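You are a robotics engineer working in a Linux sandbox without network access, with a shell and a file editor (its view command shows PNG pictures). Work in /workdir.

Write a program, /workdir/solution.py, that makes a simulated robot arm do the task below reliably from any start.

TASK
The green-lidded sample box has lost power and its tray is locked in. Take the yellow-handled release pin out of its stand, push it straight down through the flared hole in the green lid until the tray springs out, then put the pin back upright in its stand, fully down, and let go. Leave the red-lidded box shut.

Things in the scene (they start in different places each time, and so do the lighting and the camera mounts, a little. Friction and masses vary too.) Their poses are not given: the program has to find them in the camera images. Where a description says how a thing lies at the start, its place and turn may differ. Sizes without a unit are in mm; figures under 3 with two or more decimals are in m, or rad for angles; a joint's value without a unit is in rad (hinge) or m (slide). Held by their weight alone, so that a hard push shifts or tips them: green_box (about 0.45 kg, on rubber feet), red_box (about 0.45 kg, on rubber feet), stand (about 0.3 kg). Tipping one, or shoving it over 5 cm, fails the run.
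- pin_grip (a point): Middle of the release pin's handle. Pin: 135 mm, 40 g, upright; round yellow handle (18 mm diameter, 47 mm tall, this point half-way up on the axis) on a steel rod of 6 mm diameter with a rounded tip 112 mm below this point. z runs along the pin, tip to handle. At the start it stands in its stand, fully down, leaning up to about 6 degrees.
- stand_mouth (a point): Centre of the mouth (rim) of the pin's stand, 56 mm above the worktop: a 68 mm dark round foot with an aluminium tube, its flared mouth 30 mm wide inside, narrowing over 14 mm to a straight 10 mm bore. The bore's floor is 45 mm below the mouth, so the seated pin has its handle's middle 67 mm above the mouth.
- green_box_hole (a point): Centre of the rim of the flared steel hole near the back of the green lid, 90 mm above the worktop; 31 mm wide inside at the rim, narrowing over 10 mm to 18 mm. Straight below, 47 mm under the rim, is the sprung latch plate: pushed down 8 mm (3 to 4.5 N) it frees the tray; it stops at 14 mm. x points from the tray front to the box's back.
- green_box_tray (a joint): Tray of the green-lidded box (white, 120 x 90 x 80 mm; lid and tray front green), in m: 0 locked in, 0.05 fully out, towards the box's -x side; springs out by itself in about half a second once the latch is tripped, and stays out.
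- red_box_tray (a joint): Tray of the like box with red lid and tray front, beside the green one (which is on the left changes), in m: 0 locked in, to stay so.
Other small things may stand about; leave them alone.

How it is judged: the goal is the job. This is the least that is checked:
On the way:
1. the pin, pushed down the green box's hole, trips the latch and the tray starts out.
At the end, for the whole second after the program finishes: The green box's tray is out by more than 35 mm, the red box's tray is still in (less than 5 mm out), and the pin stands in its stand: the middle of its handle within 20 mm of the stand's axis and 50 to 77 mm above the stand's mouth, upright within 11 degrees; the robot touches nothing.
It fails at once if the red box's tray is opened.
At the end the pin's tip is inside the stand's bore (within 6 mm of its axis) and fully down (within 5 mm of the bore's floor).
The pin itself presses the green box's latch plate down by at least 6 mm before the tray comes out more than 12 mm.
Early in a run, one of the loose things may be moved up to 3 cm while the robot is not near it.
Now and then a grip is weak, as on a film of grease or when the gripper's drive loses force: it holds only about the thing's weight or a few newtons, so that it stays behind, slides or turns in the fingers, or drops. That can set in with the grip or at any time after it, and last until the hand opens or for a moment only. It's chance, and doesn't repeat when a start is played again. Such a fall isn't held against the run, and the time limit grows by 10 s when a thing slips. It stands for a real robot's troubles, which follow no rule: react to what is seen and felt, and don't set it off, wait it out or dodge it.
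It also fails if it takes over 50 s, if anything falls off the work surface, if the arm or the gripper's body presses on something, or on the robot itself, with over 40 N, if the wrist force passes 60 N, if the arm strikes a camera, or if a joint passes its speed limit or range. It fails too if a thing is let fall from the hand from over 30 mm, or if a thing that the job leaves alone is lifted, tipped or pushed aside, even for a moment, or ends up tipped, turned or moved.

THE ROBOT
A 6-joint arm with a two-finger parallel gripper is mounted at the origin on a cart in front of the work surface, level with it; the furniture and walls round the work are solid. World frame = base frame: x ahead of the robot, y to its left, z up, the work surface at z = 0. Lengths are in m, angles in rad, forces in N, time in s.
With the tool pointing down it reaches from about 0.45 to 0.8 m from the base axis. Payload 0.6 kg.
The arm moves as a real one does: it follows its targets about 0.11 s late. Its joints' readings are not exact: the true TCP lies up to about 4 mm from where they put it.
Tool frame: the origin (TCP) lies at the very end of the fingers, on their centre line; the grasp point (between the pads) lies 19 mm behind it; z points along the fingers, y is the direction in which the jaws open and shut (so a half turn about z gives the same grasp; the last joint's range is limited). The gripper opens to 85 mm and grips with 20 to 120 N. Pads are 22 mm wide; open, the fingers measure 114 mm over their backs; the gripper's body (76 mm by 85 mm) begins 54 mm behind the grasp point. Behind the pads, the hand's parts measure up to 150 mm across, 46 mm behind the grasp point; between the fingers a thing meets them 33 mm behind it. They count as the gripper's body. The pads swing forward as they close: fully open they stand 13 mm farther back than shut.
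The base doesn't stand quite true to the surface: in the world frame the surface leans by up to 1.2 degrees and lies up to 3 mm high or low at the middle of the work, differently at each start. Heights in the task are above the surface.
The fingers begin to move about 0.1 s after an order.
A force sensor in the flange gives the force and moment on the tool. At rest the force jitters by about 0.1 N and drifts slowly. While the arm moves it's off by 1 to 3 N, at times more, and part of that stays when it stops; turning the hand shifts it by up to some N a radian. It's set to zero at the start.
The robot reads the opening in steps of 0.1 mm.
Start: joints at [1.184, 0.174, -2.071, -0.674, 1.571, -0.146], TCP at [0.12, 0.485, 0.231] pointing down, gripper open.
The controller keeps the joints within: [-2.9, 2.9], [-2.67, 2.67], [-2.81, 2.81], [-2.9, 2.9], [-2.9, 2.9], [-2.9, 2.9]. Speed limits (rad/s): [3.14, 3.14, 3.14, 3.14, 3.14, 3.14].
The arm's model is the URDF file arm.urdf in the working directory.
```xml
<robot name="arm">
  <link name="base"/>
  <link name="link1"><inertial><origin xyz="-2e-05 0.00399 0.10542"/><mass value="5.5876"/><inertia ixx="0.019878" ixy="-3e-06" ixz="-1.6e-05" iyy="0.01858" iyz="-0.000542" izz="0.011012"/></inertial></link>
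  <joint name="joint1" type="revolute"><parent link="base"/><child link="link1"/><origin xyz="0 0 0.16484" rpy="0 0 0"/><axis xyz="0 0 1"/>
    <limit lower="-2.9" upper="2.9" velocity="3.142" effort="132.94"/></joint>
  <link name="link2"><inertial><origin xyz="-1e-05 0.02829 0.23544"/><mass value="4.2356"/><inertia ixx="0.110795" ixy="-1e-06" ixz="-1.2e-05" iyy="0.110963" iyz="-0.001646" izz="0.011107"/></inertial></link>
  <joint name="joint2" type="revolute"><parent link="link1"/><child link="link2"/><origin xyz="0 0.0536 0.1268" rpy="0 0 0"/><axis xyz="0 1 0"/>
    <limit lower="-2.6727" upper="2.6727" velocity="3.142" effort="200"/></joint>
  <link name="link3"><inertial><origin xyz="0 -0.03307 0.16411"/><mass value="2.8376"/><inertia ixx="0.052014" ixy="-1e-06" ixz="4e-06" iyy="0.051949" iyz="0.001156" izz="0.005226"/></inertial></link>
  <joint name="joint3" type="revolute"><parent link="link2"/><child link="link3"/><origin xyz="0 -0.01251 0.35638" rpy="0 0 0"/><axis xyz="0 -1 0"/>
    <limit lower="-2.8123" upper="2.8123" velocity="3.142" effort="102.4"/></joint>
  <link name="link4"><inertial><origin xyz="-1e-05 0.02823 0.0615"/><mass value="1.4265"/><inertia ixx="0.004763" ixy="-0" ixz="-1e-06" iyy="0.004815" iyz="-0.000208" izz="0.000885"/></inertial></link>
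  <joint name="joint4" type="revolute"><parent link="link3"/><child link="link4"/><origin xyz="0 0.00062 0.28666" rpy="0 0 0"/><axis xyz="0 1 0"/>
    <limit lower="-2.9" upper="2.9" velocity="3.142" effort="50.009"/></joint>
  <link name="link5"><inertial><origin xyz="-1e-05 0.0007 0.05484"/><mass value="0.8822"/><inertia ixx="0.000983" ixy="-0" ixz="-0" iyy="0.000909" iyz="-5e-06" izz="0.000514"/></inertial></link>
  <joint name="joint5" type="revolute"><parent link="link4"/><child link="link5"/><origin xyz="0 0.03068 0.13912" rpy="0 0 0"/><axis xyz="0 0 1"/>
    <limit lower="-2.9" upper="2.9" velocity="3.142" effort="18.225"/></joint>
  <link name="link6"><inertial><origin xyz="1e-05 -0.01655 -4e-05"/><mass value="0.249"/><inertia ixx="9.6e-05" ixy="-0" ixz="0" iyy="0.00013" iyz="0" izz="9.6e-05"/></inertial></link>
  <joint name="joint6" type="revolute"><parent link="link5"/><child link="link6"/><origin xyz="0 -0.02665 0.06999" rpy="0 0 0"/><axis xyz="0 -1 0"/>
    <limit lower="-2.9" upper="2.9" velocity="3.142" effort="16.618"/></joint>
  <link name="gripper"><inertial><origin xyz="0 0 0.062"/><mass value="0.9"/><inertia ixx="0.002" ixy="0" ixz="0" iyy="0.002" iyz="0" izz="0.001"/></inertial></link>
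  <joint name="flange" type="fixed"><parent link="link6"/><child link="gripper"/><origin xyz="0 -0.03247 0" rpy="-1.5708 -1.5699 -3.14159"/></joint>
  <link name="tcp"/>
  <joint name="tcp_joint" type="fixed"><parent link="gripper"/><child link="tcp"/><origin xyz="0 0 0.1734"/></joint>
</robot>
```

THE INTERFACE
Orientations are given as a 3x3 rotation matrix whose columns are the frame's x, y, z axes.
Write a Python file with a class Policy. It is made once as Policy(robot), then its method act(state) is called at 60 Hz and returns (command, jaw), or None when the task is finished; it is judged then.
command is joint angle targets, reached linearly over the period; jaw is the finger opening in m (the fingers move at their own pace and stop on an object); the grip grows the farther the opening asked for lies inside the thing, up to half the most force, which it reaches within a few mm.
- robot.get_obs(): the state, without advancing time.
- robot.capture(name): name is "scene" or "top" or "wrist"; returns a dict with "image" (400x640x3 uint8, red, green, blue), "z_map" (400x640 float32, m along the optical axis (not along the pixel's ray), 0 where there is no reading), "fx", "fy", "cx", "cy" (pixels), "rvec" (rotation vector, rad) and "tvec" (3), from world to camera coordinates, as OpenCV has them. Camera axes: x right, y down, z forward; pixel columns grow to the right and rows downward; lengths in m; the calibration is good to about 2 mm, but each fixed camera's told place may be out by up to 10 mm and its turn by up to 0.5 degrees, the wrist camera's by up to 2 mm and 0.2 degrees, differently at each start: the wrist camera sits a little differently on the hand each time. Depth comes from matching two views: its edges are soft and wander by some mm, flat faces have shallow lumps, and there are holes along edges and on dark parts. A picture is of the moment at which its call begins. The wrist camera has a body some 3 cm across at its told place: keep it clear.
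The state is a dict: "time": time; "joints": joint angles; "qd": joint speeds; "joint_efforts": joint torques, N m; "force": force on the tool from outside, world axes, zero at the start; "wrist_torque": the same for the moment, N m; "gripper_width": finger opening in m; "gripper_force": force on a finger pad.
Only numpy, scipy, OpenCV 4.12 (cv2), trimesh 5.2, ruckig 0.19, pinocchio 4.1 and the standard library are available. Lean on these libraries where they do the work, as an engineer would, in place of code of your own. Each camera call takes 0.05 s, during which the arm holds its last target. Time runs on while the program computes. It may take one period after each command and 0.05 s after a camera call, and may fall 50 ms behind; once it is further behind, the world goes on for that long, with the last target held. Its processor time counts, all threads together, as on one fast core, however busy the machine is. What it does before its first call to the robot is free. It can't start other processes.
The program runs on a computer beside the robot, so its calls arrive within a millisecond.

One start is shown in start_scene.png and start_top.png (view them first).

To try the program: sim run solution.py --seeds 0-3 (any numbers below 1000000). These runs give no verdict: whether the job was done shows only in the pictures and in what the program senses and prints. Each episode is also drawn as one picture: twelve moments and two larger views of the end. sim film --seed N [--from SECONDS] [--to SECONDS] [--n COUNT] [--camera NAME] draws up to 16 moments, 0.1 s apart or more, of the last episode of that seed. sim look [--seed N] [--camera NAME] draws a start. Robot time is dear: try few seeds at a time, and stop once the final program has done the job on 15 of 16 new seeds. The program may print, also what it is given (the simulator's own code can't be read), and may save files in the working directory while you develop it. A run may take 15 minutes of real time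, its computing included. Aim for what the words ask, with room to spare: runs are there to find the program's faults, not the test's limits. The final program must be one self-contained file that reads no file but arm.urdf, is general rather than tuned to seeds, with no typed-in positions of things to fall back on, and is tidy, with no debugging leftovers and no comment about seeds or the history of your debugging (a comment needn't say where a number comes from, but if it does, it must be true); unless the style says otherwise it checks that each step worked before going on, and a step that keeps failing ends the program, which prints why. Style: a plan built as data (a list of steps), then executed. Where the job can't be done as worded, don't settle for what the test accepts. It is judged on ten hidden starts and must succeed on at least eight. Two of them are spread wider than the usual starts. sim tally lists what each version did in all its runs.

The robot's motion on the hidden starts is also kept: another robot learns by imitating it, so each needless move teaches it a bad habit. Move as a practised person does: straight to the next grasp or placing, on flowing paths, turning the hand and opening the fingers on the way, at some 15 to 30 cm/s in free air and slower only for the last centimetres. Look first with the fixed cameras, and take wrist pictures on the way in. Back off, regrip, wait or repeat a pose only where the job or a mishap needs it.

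View /workdir/start_scene.png

View /workdir/start_top.png

```bash
cd /workdir; ls -la; sim --help; sim run --help; sim look --help; sim film --help; nproc; python -V; python -c "import matplotlib; print('mpl')"
```

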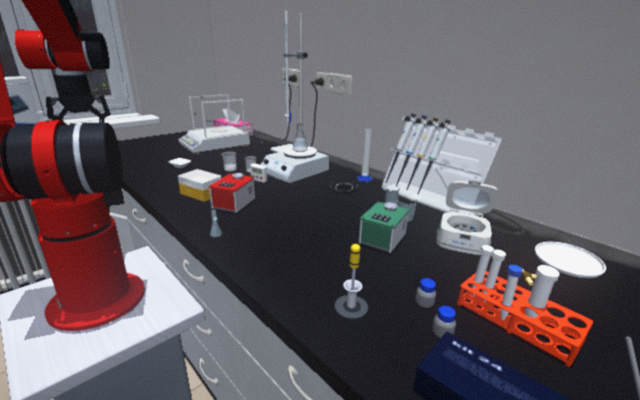

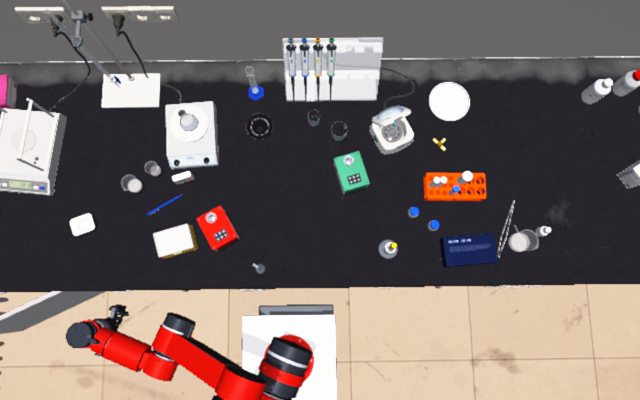

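```text
total 748
drwxr-xr-x  3 agent agent   4096 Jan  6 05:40 .
drwxr-xr-x 23 root  root    4096 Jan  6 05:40 ..
-rw-r--r--  1 agent agent   3061 Jan  1  1970 arm.urdf
drwxr-xr-x  2 agent agent   4096 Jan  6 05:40 pics
-rw-r--r--  1 agent agent 431414 Jan  1  1970 start_scene.png
-rw-r--r--  1 agent agent 314011 Jan  1  1970 start_top.png
usage: sim [-h] {run,look,film,tally} ...

positional arguments:
  {run,look,film,tally}

options:
  -h, --help            show this help message and exit
usage: sim run [-h] [--seeds SEEDS] [--film] program

positional arguments:
  program

options:
  -h, --help     show this help message and exit
  --seeds SEEDS
  --film
usage: sim look [-h] [--seed SEED] [--camera CAMERA]

options:
  -h, --help       show this help message and exit
  --seed SEED
  --camera CAMERA
usage: sim film [-h] [--seed SEED] [--from START] [--to STOP] [--n N]
                [--camera CAMERA]

options:
  -h, --help       show this help message and exit
  --seed SEED
  --from START
  --to STOP
  --n N
  --camera CAMERA
4
Python 3.13.15
Traceback (most recent call last):
  File "<string>", line 1, in <module>
    import matplotlib; print('mpl')
    ^^^^^^^^^^^^^^^^^
ModuleNotFoundError: No module named 'matplotlib'
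```

```bash
cd /workdir; mkdir -p dev data; cat > dev/grab.py <<'E'
import numpy as np, pickle, time, os
class Policy:
    def __init__(s, robot):
        s.r=robot
    def act(s, st):
        d={n:s.r.capture(n) for n in ("scene","top","wrist")}
        d['state']=st
        k=len([f for f in os.listdir('/workdir/data') if f.startswith('start')])
        pickle.dump(d,open(f'/workdir/data/start{k}.pkl','wb'))
        print(k, st)
        for n in ("scene","top","wrist"): print(n,{a:b for a,b in d[n].items() if a not in('image','z_map')})
        return None
E
sim run dev/grab.py --seeds 0-0; ls data pics; sim tally
```

```text
seed 0: ran (1.45 s)
  peaks (forces smoothed over 0.04 s; joint_speed as a share of its limit): {'wrist_N': 0.04, 'joint_speed': 0.0}
  printed:
    0 {'time': 0.0, 'joints': array([ 1.18371109,  0.17370816, -2.07996719, -0.66853003,  1.57082264,
           -0.14624667]), 'qd': array([ 2.02478386e-03, -1.44633265e-03, -2.51447173e-03, -1.66414627e-03,
           -2.19298608e-03, -9.56625367e-05]), 'joint_efforts': array([-7.81183296e-02, -2.45863442e+01,  1.56552904e+01, -4.65001177e+00,
           -6.84883649e-03,  2.05302762e-03]), 'force': array([0., 0., 0.]), 'wrist_torque': array([-6.89360063e-05, -9.69951632e-04,  5.86733829e-04]), 'gripper_force': 0.0, 'gripper_width': 0.08544600000000001}
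    scene {'fx': 350.3631382725434, 'fy': 350.3631382725434, 'cx': 321.30330022257715, 'cy': 198.86505204337203, 'rvec': array([ 1.84849918, -0.76178648,  0.44938529]), 'tvec': array([-0.44081038,  0.2172048 ,  0.73191352])}
    top {'fx': 511.23005463651066, 'fy': 511.23005463651066, 'cx': 318.1528824196703, 'cy': 200.86165534370463, 'rvec': array([ 2.12441641, -2.1267137 ,  0.17656347]), 'tvec': array([-0.07480393,  0.54518929,  1.73319262])}
    wrist {'fx': 445.8234559618832, 'fy': 445.8234559618832, 'cx': 323.06003851572336, 'cy': 200.67079649393986, 'rvec': array([-2.78599883,  0.33843024,  0.05980063]), 'tvec': array([0.01984548, 0.42461794, 0.53735322])}
1 run
data:
start0.pkl

pics:
version 1, dev/grab.py: 1 runs, on seeds 0; peak wrist force 0 N, highest fall 0 mm, largest shift of a thing to be left alone 0 mm
The program as it stands hasn't run.
```

```bash
cd /workdir; sim run dev/grab.py --seeds 1-7 | grep -E "seed|wrist \{"; ls pics; cat > dev/v.py <<'E'
import pickle,cv2,numpy as np
for n in ('top','scene'):
    ims=[pickle.load(open(f'data/start{k}.pkl','rb'))[n]['image'][:,:,::-1] for k in range(8)]
    cv2.imwrite(f'pics/all_{n}.png',np.vstack([np.hstack(ims[i:i+2]) for i in range(0,8,2)]))
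d=pickle.load(open(f'data/start0.pkl','rb'))
rows=[]
for n in ('top','scene','wrist'):
    z=d[n]['z_map']; c=cv2.applyColorMap(np.uint8(z*1000%256),cv2.COLORMAP_JET); c[z==0]=0
    rows.append(np.hstack([d[n]['image'][:,:,::-1],c]))
    R=cv2.Rodrigues(d[n]['rvec'])[0]; print(n,-R.T@d[n]['tvec'],R.T)
cv2.imwrite('pics/d0.png',np.vstack(rows))
E
python dev/v.py
```

View /workdir/pics/all_top.png

View /workdir/pics/all_scene.png

View /workdir/pics/d0.png

```text
seed 1: ran (1.45 s)
    wrist {'fx': 445.8234559618832, 'fy': 445.8234559618832, 'cx': 323.06003851572336, 'cy': 200.67079649393986, 'rvec': array([-2.78595194,  0.33822126,  0.05984052]), 'tvec': array([0.01987034, 0.4245699 , 0.53733475])}
seed 2: ran (1.45 s)
    wrist {'fx': 445.8234559618832, 'fy': 445.8234559618832, 'cx': 323.06003851572336, 'cy': 200.67079649393986, 'rvec': array([-2.78910167,  0.33896189,  0.05865313]), 'tvec': array([0.01924135, 0.42871903, 0.53814741])}
seed 3: ran (1.45 s)
    wrist {'fx': 445.8234559618832, 'fy': 445.8234559618832, 'cx': 323.06003851572336, 'cy': 200.67079649393986, 'rvec': array([-2.77961443,  0.33772029,  0.06208284]), 'tvec': array([0.020113  , 0.42266739, 0.53675849])}
seed 4: ran (1.45 s)
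    wrist {'fx': 445.8234559618832, 'fy': 445.8234559618832, 'cx': 323.06003851572336, 'cy': 200.67079649393986, 'rvec': array([-2.77961402,  0.33730057,  0.06214993]), 'tvec': array([0.02016257, 0.4225976 , 0.53675517])}
seed 5: ran (1.45 s)
    wrist {'fx': 445.8234559618832, 'fy': 445.8234559618832, 'cx': 323.06003851572336, 'cy': 200.67079649393986, 'rvec': array([-2.77963518,  0.33742482,  0.06214597]), 'tvec': array([0.02015022, 0.42266098, 0.53676057])}
seed 6: ran (1.45 s)
    wrist {'fx': 445.8234559618832, 'fy': 445.8234559618832, 'cx': 323.06003851572336, 'cy': 200.67079649393986, 'rvec': array([-2.78598278,  0.33825027,  0.05983104]), 'tvec': array([0.01986661, 0.42459116, 0.5373385 ])}
seed 7: ran (1.45 s)
    wrist {'fx': 445.8234559618832, 'fy': 445.8234559618832, 'cx': 323.06003851572336, 'cy': 200.67079649393986, 'rvec': array([-2.79492684,  0.33994778,  0.05649225]), 'tvec': array([0.01897834, 0.43038072, 0.53871471])}
top [ 0.23486164 -0.09189941  1.8008826 ] [[-2.50507131e-04 -9.84705333e-01  1.74227851e-01]
 [-9.99955242e-01  1.89449123e-03  9.26958397e-03]
 [-9.45788191e-03 -1.74217731e-01 -9.84661734e-01]]
scene [-0.06801    -0.74450048  0.46720745] [[ 0.72795135 -0.29503872  0.61890144]
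 [-0.68439435 -0.25854396  0.68173264]
 [-0.0411243  -0.91984084 -0.39013026]]
wrist [0.11992267 0.56623006 0.36666714] [[ 0.97085283 -0.22568488 -0.08069155]
 [-0.2396715  -0.91631759 -0.32081091]
 [-0.00153692  0.33079964 -0.94369976]]
```

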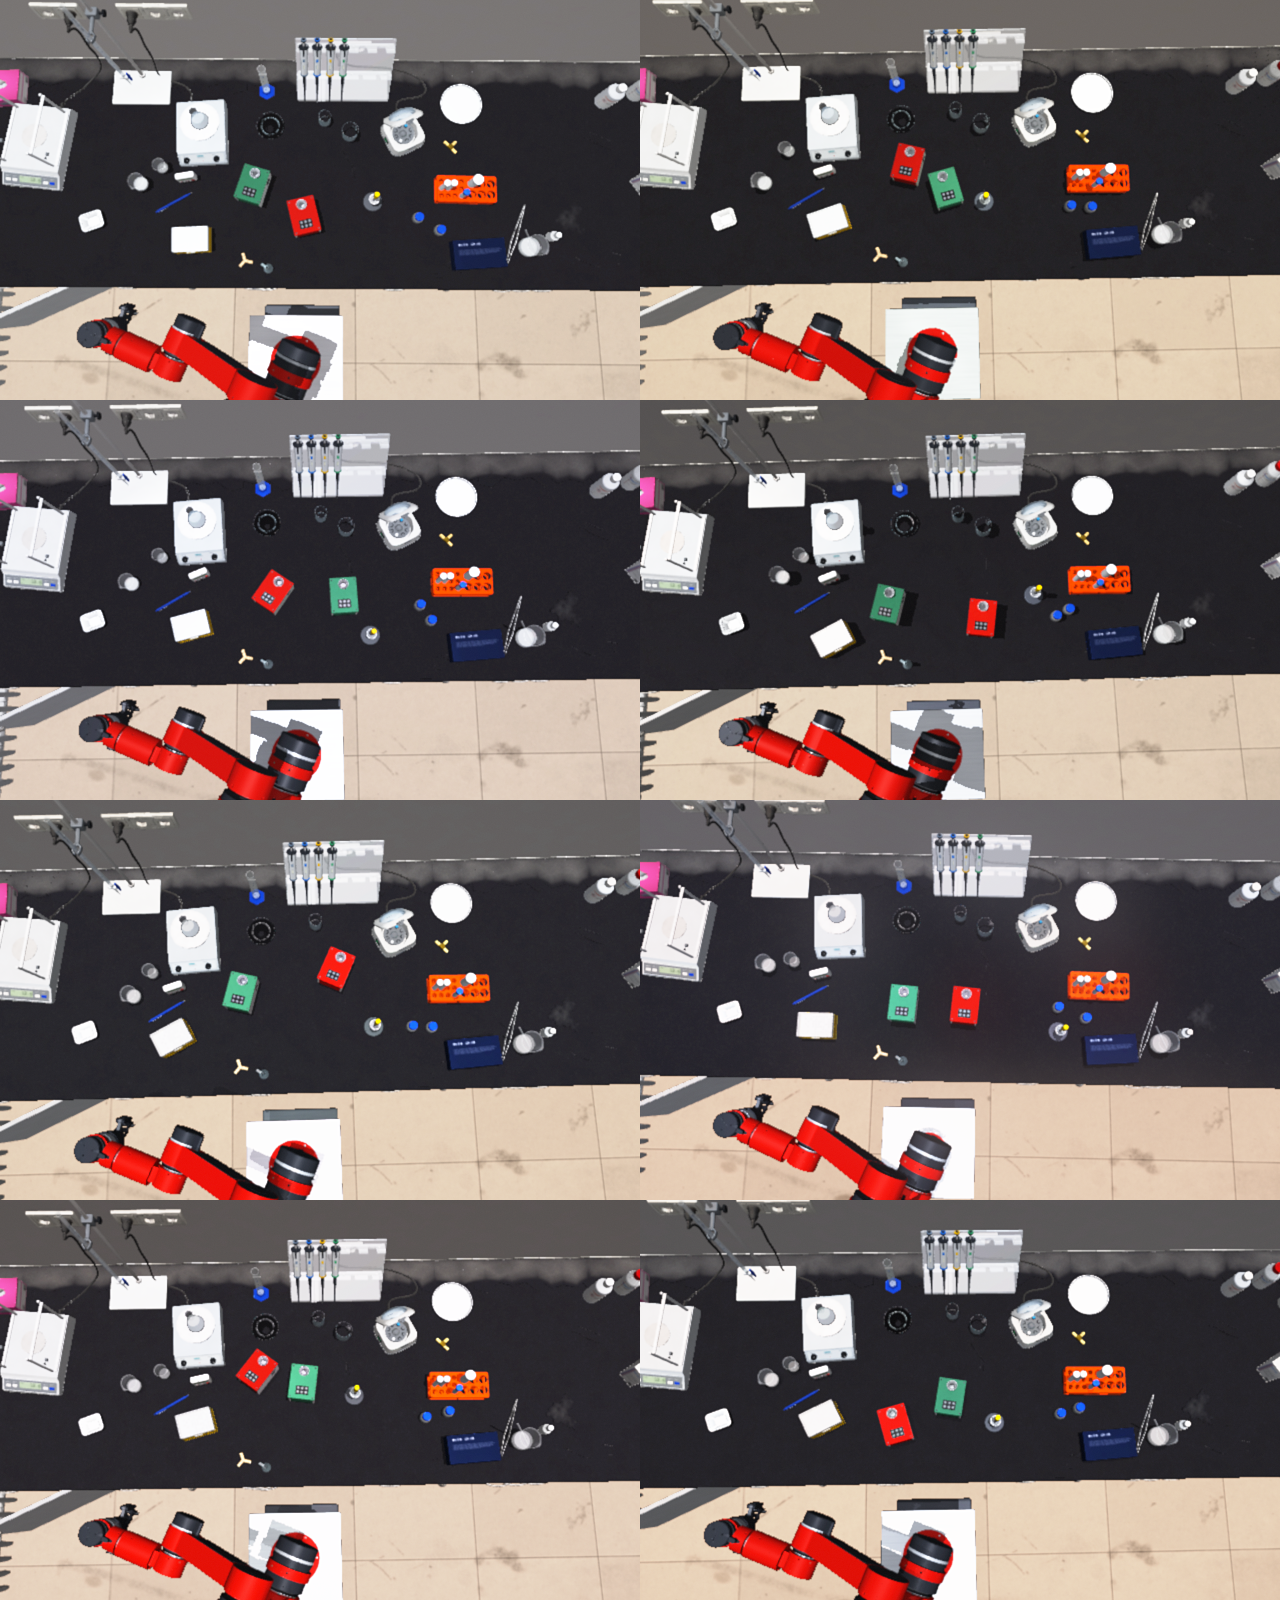

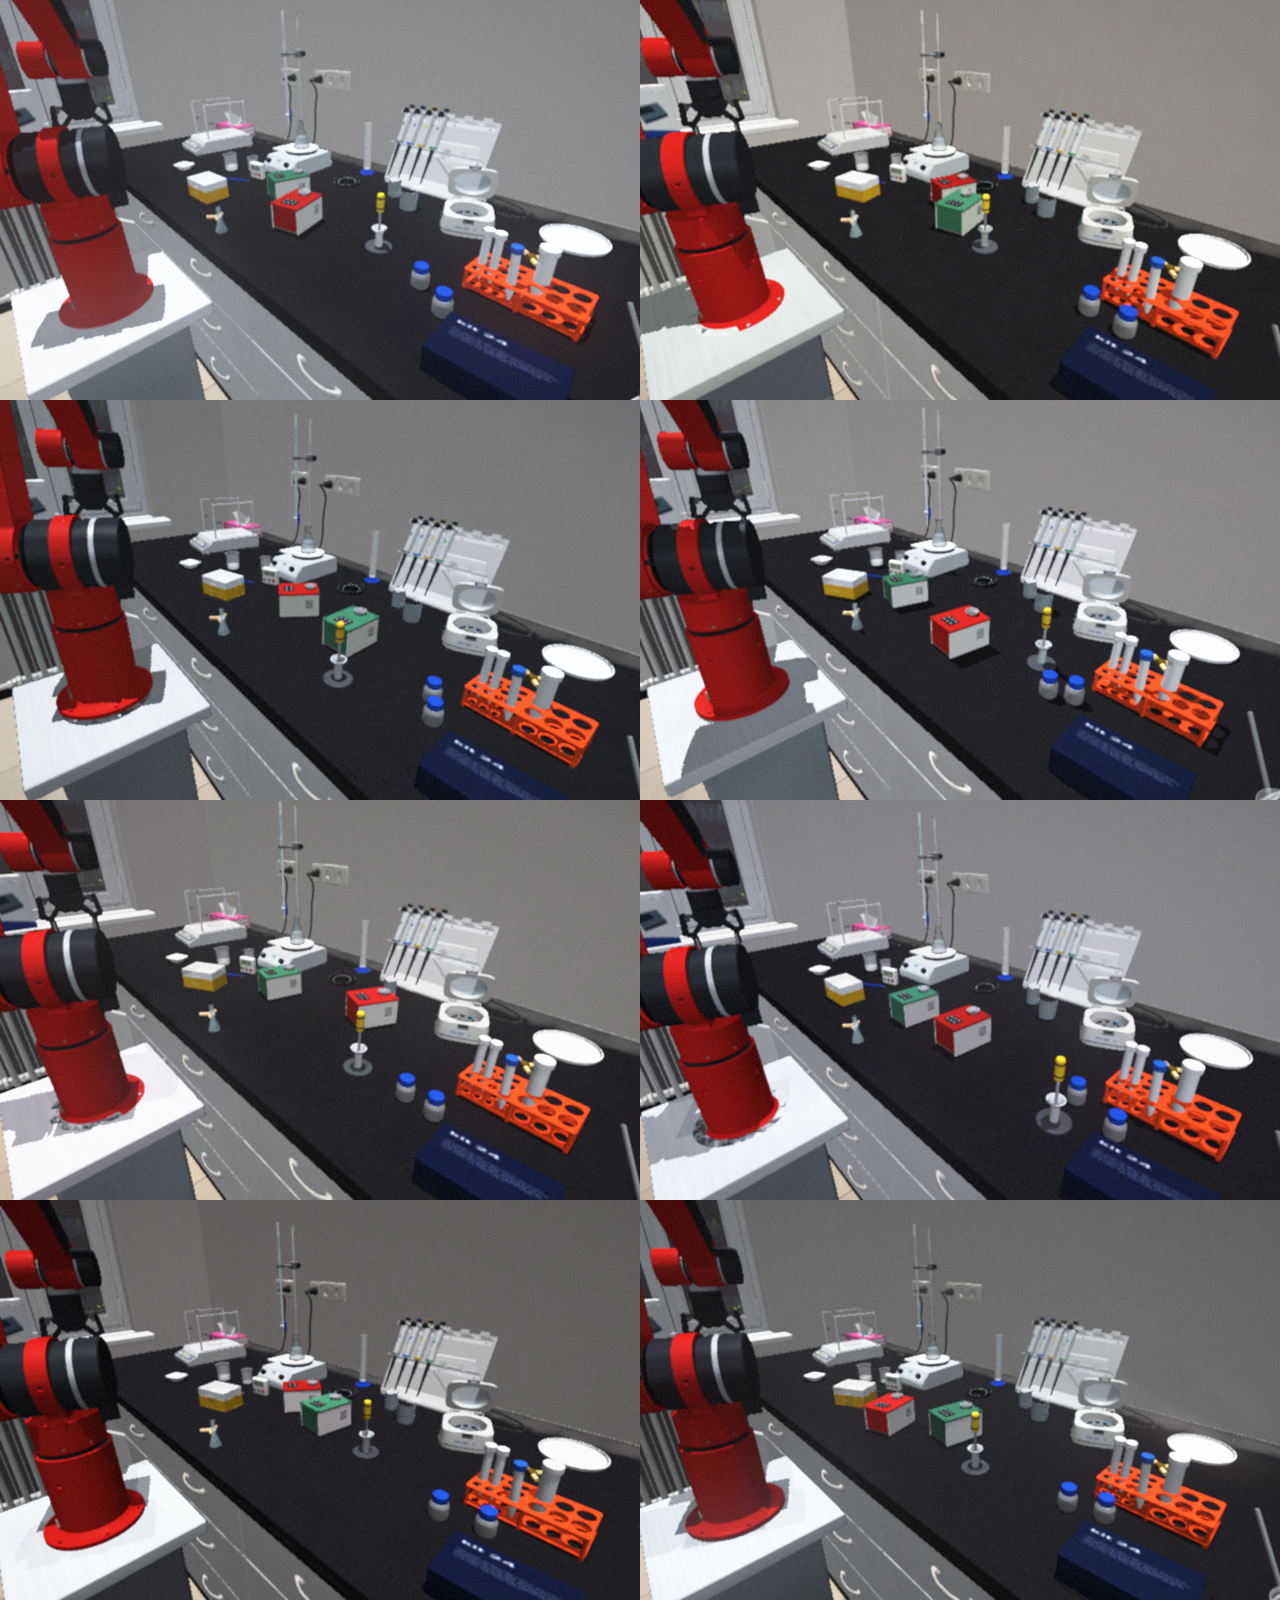

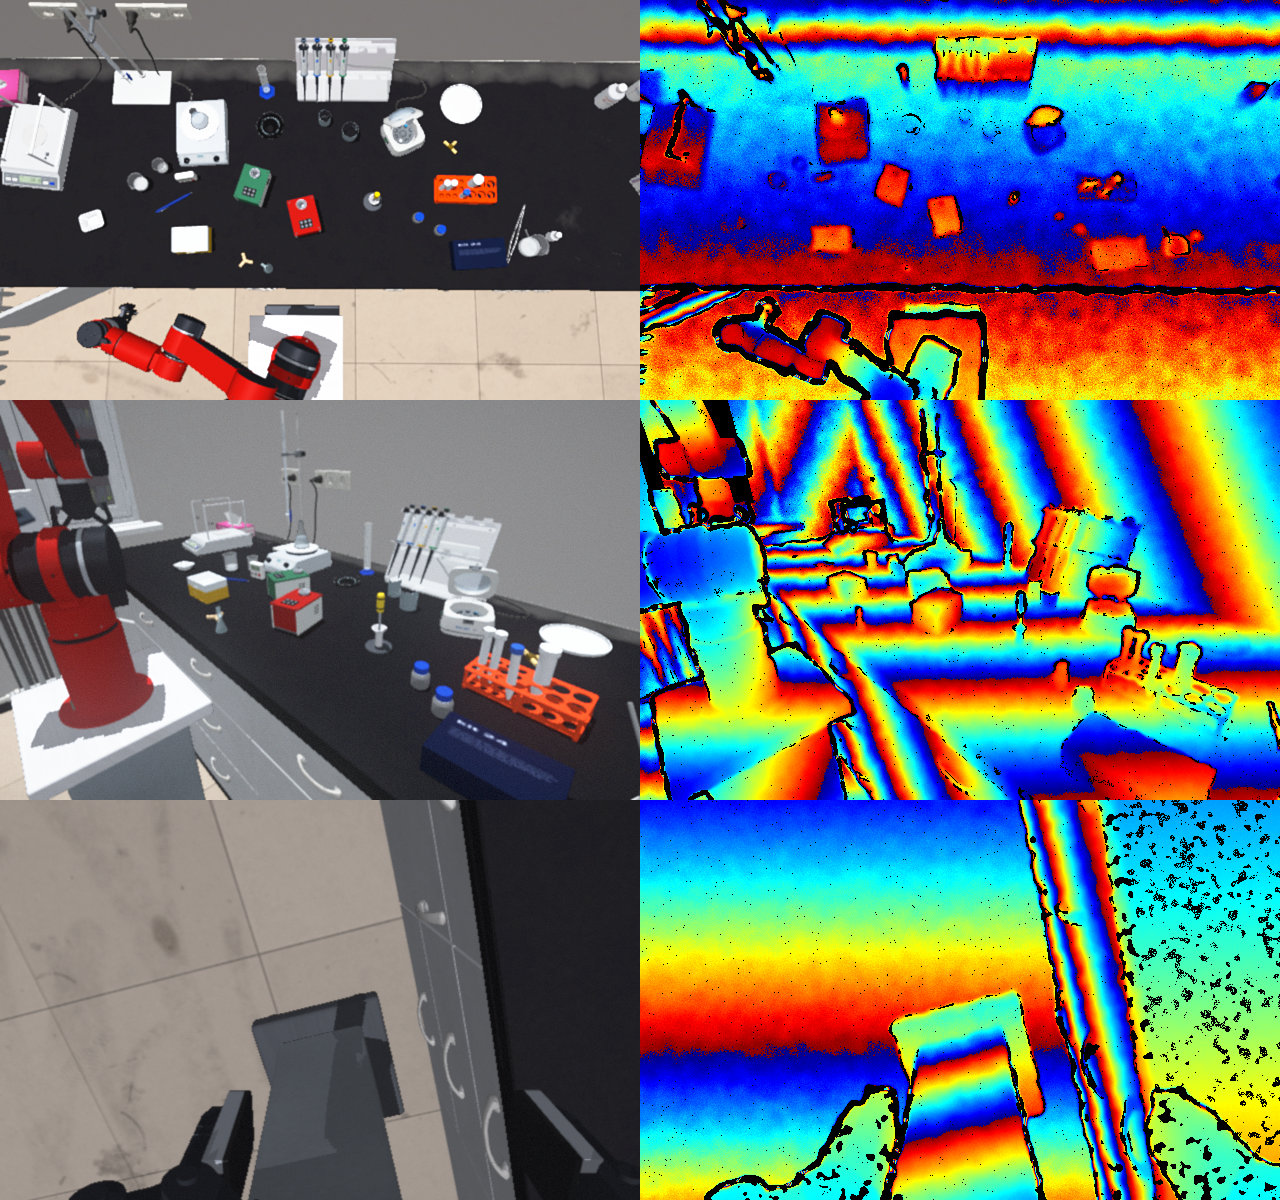

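```bash
cd /workdir; cat > dev/g.py <<'E'
import pickle,cv2,numpy as np,pinocchio as pin
np.set_printoptions(precision=4,suppress=True)
m=pin.buildModelFromUrdf('arm.urdf');D=m.createData();f=m.getFrameId('tcp')
def cloud(c):
    R=cv2.Rodrigues(c['rvec'])[0];v,u=np.mgrid[:400,:640];z=c['z_map']
    P=np.dstack([(u-c['cx'])/c['fx']*z,(v-c['cy'])/c['fy']*z,z]);return (P-c['tvec'])@R
crops=[]
for k in range(8):
    d=pickle.load(open(f'data/start{k}.pkl','rb'))
    pin.framesForwardKinematics(m,D,d['state']['joints']);T=D.oMf[f].homogeneous
    c=d['wrist'];R=cv2.Rodrigues(c['rvec'])[0];C=np.eye(4);C[:3,:3]=R.T;C[:3,3]=-R.T@c['tvec']
    if k<2:print(T,'\n',np.linalg.inv(T)@C)
    row=[]
    for n in('top','scene'):
        c=d[n];P=cloud(c);h=cv2.cvtColor(c['image'],cv2.COLOR_RGB2HSV)
        for nm,mk in(('y',(h[...,0]>20)&(h[...,0]<35)&(h[...,1]>150)&(h[...,2]>100)),('g',(h[...,0]>60)&(h[...,0]<90)&(h[...,1]>80)&(h[...,2]>50))):
            N,L,S,Ce=cv2.connectedComponentsWithStats(mk.astype('u1'))
            for i in range(1,N):
                if S[i,4]>8:
                    s=(L==i)&(c['z_map']>0)
                    if s.sum():
                      p=np.median(P[s],0)
                      print(k,n,nm,S[i,4],s.sum(),p,np.median(h[L==i],0))
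                      if (nm=='y' and p[1]<0 and p[2]>.07 and p[0]<.8) or (nm=='g' and S[i,4]>200): row.append(cv2.resize(cv2.getRectSubPix(c['image'],(60,60),tuple(Ce[i]+[0,8*(nm=='y')])),None,fx=4,fy=4,interpolation=cv2.INTER_CUBIC))
    row+= [np.zeros((240,240,3),'u1')]*4
    crops.append(np.hstack(row[:4]))
cv2.imwrite('pics/crops.png',np.hstack([np.vstack(crops[:4]),np.vstack(crops[4:])])[:,:,::-1])
E
python dev/g.py
```

View /workdir/pics/crops.png

```text
[[ 0.2393  0.9709 -0.0054  0.1178]
 [ 0.9708 -0.2394 -0.0133  0.4808]
 [-0.0142 -0.0021 -0.9999  0.2263]
 [ 0.      0.      0.      1.    ]] 
 [[-0.0003 -0.9483 -0.3174  0.0814]
 [ 1.     -0.0004  0.0004 -0.0187]
 [-0.0006 -0.3174  0.9483 -0.1415]
 [ 0.      0.      0.      1.    ]]
0 top y 9 9 [ 1.039  -0.116   0.2549] [ 23. 226. 189.]
0 top y 20 20 [ 0.7568 -0.5552 -0.0031] [ 21.  200.5 139.5]
0 top y 33 6 [ 0.5489 -0.2654  0.11  ] [ 26. 255. 241.]
0 top y 50 49 [0.4099 0.3002 0.039 ] [ 22.  214.  122.5]
0 top g 14 14 [ 1.0443 -0.1618  0.2495] [ 76.  120.5 125.5]
0 top g 828 761 [0.5966 0.1544 0.0865] [ 76. 142. 147.]
0 scene y 372 364 [0.3813 0.307  0.0334] [ 22. 180. 146.]
0 scene y 134 84 [ 0.5544 -0.2723  0.1209] [ 25. 182. 160.]
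0 scene g 328 307 [0.5641 0.1482 0.0917] [ 77. 107. 129.]
[[ 0.2393  0.9709 -0.0055  0.1177]
 [ 0.9709 -0.2393 -0.0134  0.4808]
 [-0.0143 -0.0022 -0.9999  0.2262]
 [ 0.      0.      0.      1.    ]] 
 [[-0.0002 -0.9483 -0.3173  0.0814]
 [ 1.     -0.0004  0.0005 -0.0187]
 [-0.0006 -0.3173  0.9483 -0.1415]
 [ 0.      0.      0.      1.    ]]
1 top y 12 8 [ 1.0327 -0.0966  0.2345] [ 22.  203.  182.5]
1 top y 20 20 [ 0.7478 -0.5377 -0.0092] [ 21.  201.5 147. ]
1 top y 30 2 [ 0.5414 -0.179   0.0186] [ 28. 255. 255.]
1 top y 68 68 [0.4431 0.3088 0.0161] [ 21.5 216.5 135.5]
1 top y 17 17 [0.3918 0.3864 0.0322] [ 21. 206. 119.]
1 top g 16 15 [ 1.0382 -0.1417  0.2245] [ 74.  125.5 118. ]
1 top g 9 9 [ 0.9555 -0.1398  0.1273] [ 73. 108. 146.]
1 top g 878 752 [ 0.5494 -0.0424  0.0645] [ 74. 139. 171.]
1 scene y 448 442 [0.4278 0.2964 0.0232] [ 22. 211. 167.]
1 scene y 134 70 [ 0.5225 -0.1902  0.1179] [ 25.  204.  182.5]
1 scene y 19 19 [ 0.7566 -0.5522  0.0053] [ 21. 180. 126.]
1 scene g 971 960 [ 0.509  -0.0731  0.0754] [ 74. 123.  93.]
2 top y 12 10 [ 1.0273 -0.121   0.265 ] [ 22.  176.  175.5]
2 top y 18 18 [ 0.7532 -0.5619  0.0097] [ 21.  198.  148.5]
2 top y 44 42 [0.4196 0.2935 0.0285] [ 22.  216.5 113.5]
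2 top y 26 8 [ 0.4037 -0.2727  0.1068] [ 26.5 210.5 254. ]
2 top y 17 17 [0.3912 0.3798 0.0185] [ 22. 217. 136.]
2 top g 15 15 [ 1.0304 -0.1653  0.2597] [ 77. 133. 115.]
2 top g 843 755 [ 0.535  -0.1826  0.0759] [ 79. 138. 179.]
2 scene y 388 387 [0.4131 0.3112 0.0139] [ 22. 206. 125.]
2 scene y 43 27 [ 0.4005 -0.2616  0.1302] [ 25. 201. 212.]
2 scene y 63 54 [ 0.3988 -0.263   0.1103] [ 24. 204. 131.]
2 scene y 17 4 [ 0.4097 -0.2567  0.09  ] [ 24. 197. 117.]
2 scene y 27 27 [ 0.7479 -0.5476  0.0102] [ 22. 172. 122.]
2 scene g 928 836 [ 0.5074 -0.1671  0.0738] [ 78. 124. 129.]
3 top y 11 11 [ 1.042  -0.111   0.2578] [ 22. 198. 177.]
3 top y 23 23 [ 0.7628 -0.5507  0.0025] [ 21. 202. 135.]
3 top y 33 12 [ 0.5561 -0.3595  0.1064] [ 26. 255. 237.]
3 top g 15 7 [ 1.0442 -0.154   0.2548] [ 75. 138. 108.]
3 top g 803 730 [0.5246 0.1627 0.0851] [ 76. 145. 141.]
3 scene y 442 437 [0.3779 0.3243 0.026 ] [ 22.  208.  163.5]
3 scene y 149 63 [ 0.5408 -0.3541  0.1096] [ 25. 203. 161.]
3 scene y 20 20 [ 0.7476 -0.5457  0.0013] [ 21.  174.5 130. ]
3 scene g 412 353 [0.4848 0.1587 0.083 ] [ 76.  124.  119.5]
4 top y 12 7 [ 1.0267 -0.111   0.2392] [ 22.  197.5 213.5]
4 top y 20 20 [ 0.7395 -0.5514 -0.0006] [ 22.  206.  170.5]
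4 top y 28 3 [ 0.4519 -0.2848  0.1033] [ 29.  255.  244.5]
4 top y 16 16 [0.4519 0.3481 0.0126] [ 22. 210. 118.]
4 top y 29 28 [0.412  0.3525 0.0294] [ 22. 237. 113.]
4 top y 19 19 [0.3787 0.4184 0.0302] [ 22. 237. 113.]
4 top g 17 13 [ 1.0253 -0.1537  0.244 ] [ 75. 132. 125.]
4 top g 853 797 [0.5832 0.1726 0.0743] [ 77. 138. 198.]
4 scene y 360 358 [0.4058 0.3728 0.0219] [ 21. 193. 147.]
4 scene y 45 27 [ 0.4641 -0.2861  0.1432] [ 25. 195. 221.]
4 scene y 60 39 [ 0.4572 -0.2867  0.1261] [ 24.  199.  150.5]
4 scene y 17 3 [ 0.4767 -0.2692  0.0954] [ 24. 192. 126.]
4 scene y 17 17 [ 0.7482 -0.5466  0.0135] [ 21. 173. 134.]
4 scene g 384 359 [0.5576 0.1725 0.0798] [ 76. 112. 139.]
5 top y 14 14 [ 0.7554 -0.5542  0.0133] [ 21.  181.  178.5]
5 top y 33 33 [0.4197 0.3319 0.0318] [ 22. 178. 110.]
5 top y 35 13 [ 0.4302 -0.4591  0.1045] [ 26. 220. 213.]
5 top g 14 2 [ 1.0374 -0.157   0.2424] [ 75.5 111.5 121. ]
5 top g 842 771 [0.5033 0.0906 0.0808] [ 80. 139. 204.]
5 scene y 364 361 [0.4014 0.3522 0.0284] [ 22. 210. 142.]
5 scene y 235 158 [ 0.428  -0.4463  0.1258] [ 23. 198. 164.]
5 scene y 18 18 [ 0.7613 -0.5449  0.0116] [ 21.  179.5 123. ]
5 scene g 646 602 [0.4682 0.0976 0.087 ] [ 79. 120. 119.]
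6 top y 12 1 [ 1.0309 -0.119   0.2384] [ 22.  211.5 193. ]
6 top y 21 21 [ 0.7473 -0.5548 -0.0063] [ 22. 210. 186.]
6 top y 30 3 [ 0.5659 -0.2216  0.0627] [ 29. 230. 248.]
6 top y 74 73 [0.4618 0.2853 0.0131] [ 22. 214. 120.]
6 top y 21 21 [0.4144 0.3669 0.0251] [ 22. 219. 125.]
6 top g 16 16 [ 1.0354 -0.164   0.2392] [ 75.  128.5 125. ]
6 top g 818 732 [ 0.5962 -0.0405  0.0737] [ 77. 139. 208.]
6 scene y 341 338 [0.4311 0.2888 0.0242] [ 21. 214. 118.]
6 scene y 41 26 [ 0.5837 -0.1992  0.121 ] [ 26. 200. 200.]
6 scene y 43 29 [ 0.5637 -0.2206  0.1125] [ 24. 211. 128.]
6 scene y 11 4 [ 0.5819 -0.2025  0.0869] [ 23. 212. 110.]
6 scene y 18 18 [ 0.7453 -0.5525  0.0052] [ 21.  185.5 132.5]
6 scene g 656 617 [ 0.5584 -0.0464  0.0776] [ 76.  127.  136.5]
7 top y 15 15 [ 1.0357 -0.1133  0.2636] [ 22. 203. 189.]
7 top y 21 21 [ 0.7613 -0.5515  0.0029] [ 22. 209. 150.]
7 top y 60 60 [0.4554 0.3035 0.0337] [ 22. 226. 122.]
7 top y 25 12 [ 0.4534 -0.236   0.0999] [ 29. 238. 254.]
7 top g 19 17 [ 1.0373 -0.1557  0.2614] [ 76. 128. 121.]
7 top g 849 748 [ 0.5336 -0.0798  0.0771] [ 78. 141. 166.]
7 scene y 255 249 [0.4308 0.3356 0.029 ] [ 21. 189. 121.]
7 scene y 38 24 [ 0.4468 -0.2321  0.133 ] [ 25.5 195.  227. ]
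7 scene y 49 39 [ 0.4479 -0.2357  0.1116] [ 24. 197. 132.]
7 scene y 9 7 [ 0.4519 -0.2287  0.0922] [ 24. 181. 117.]
7 scene y 21 20 [ 0.7472 -0.5518  0.0028] [ 21. 167. 141.]
7 scene g 655 560 [ 0.4899 -0.0876  0.0793] [ 78. 118. 128.]
```

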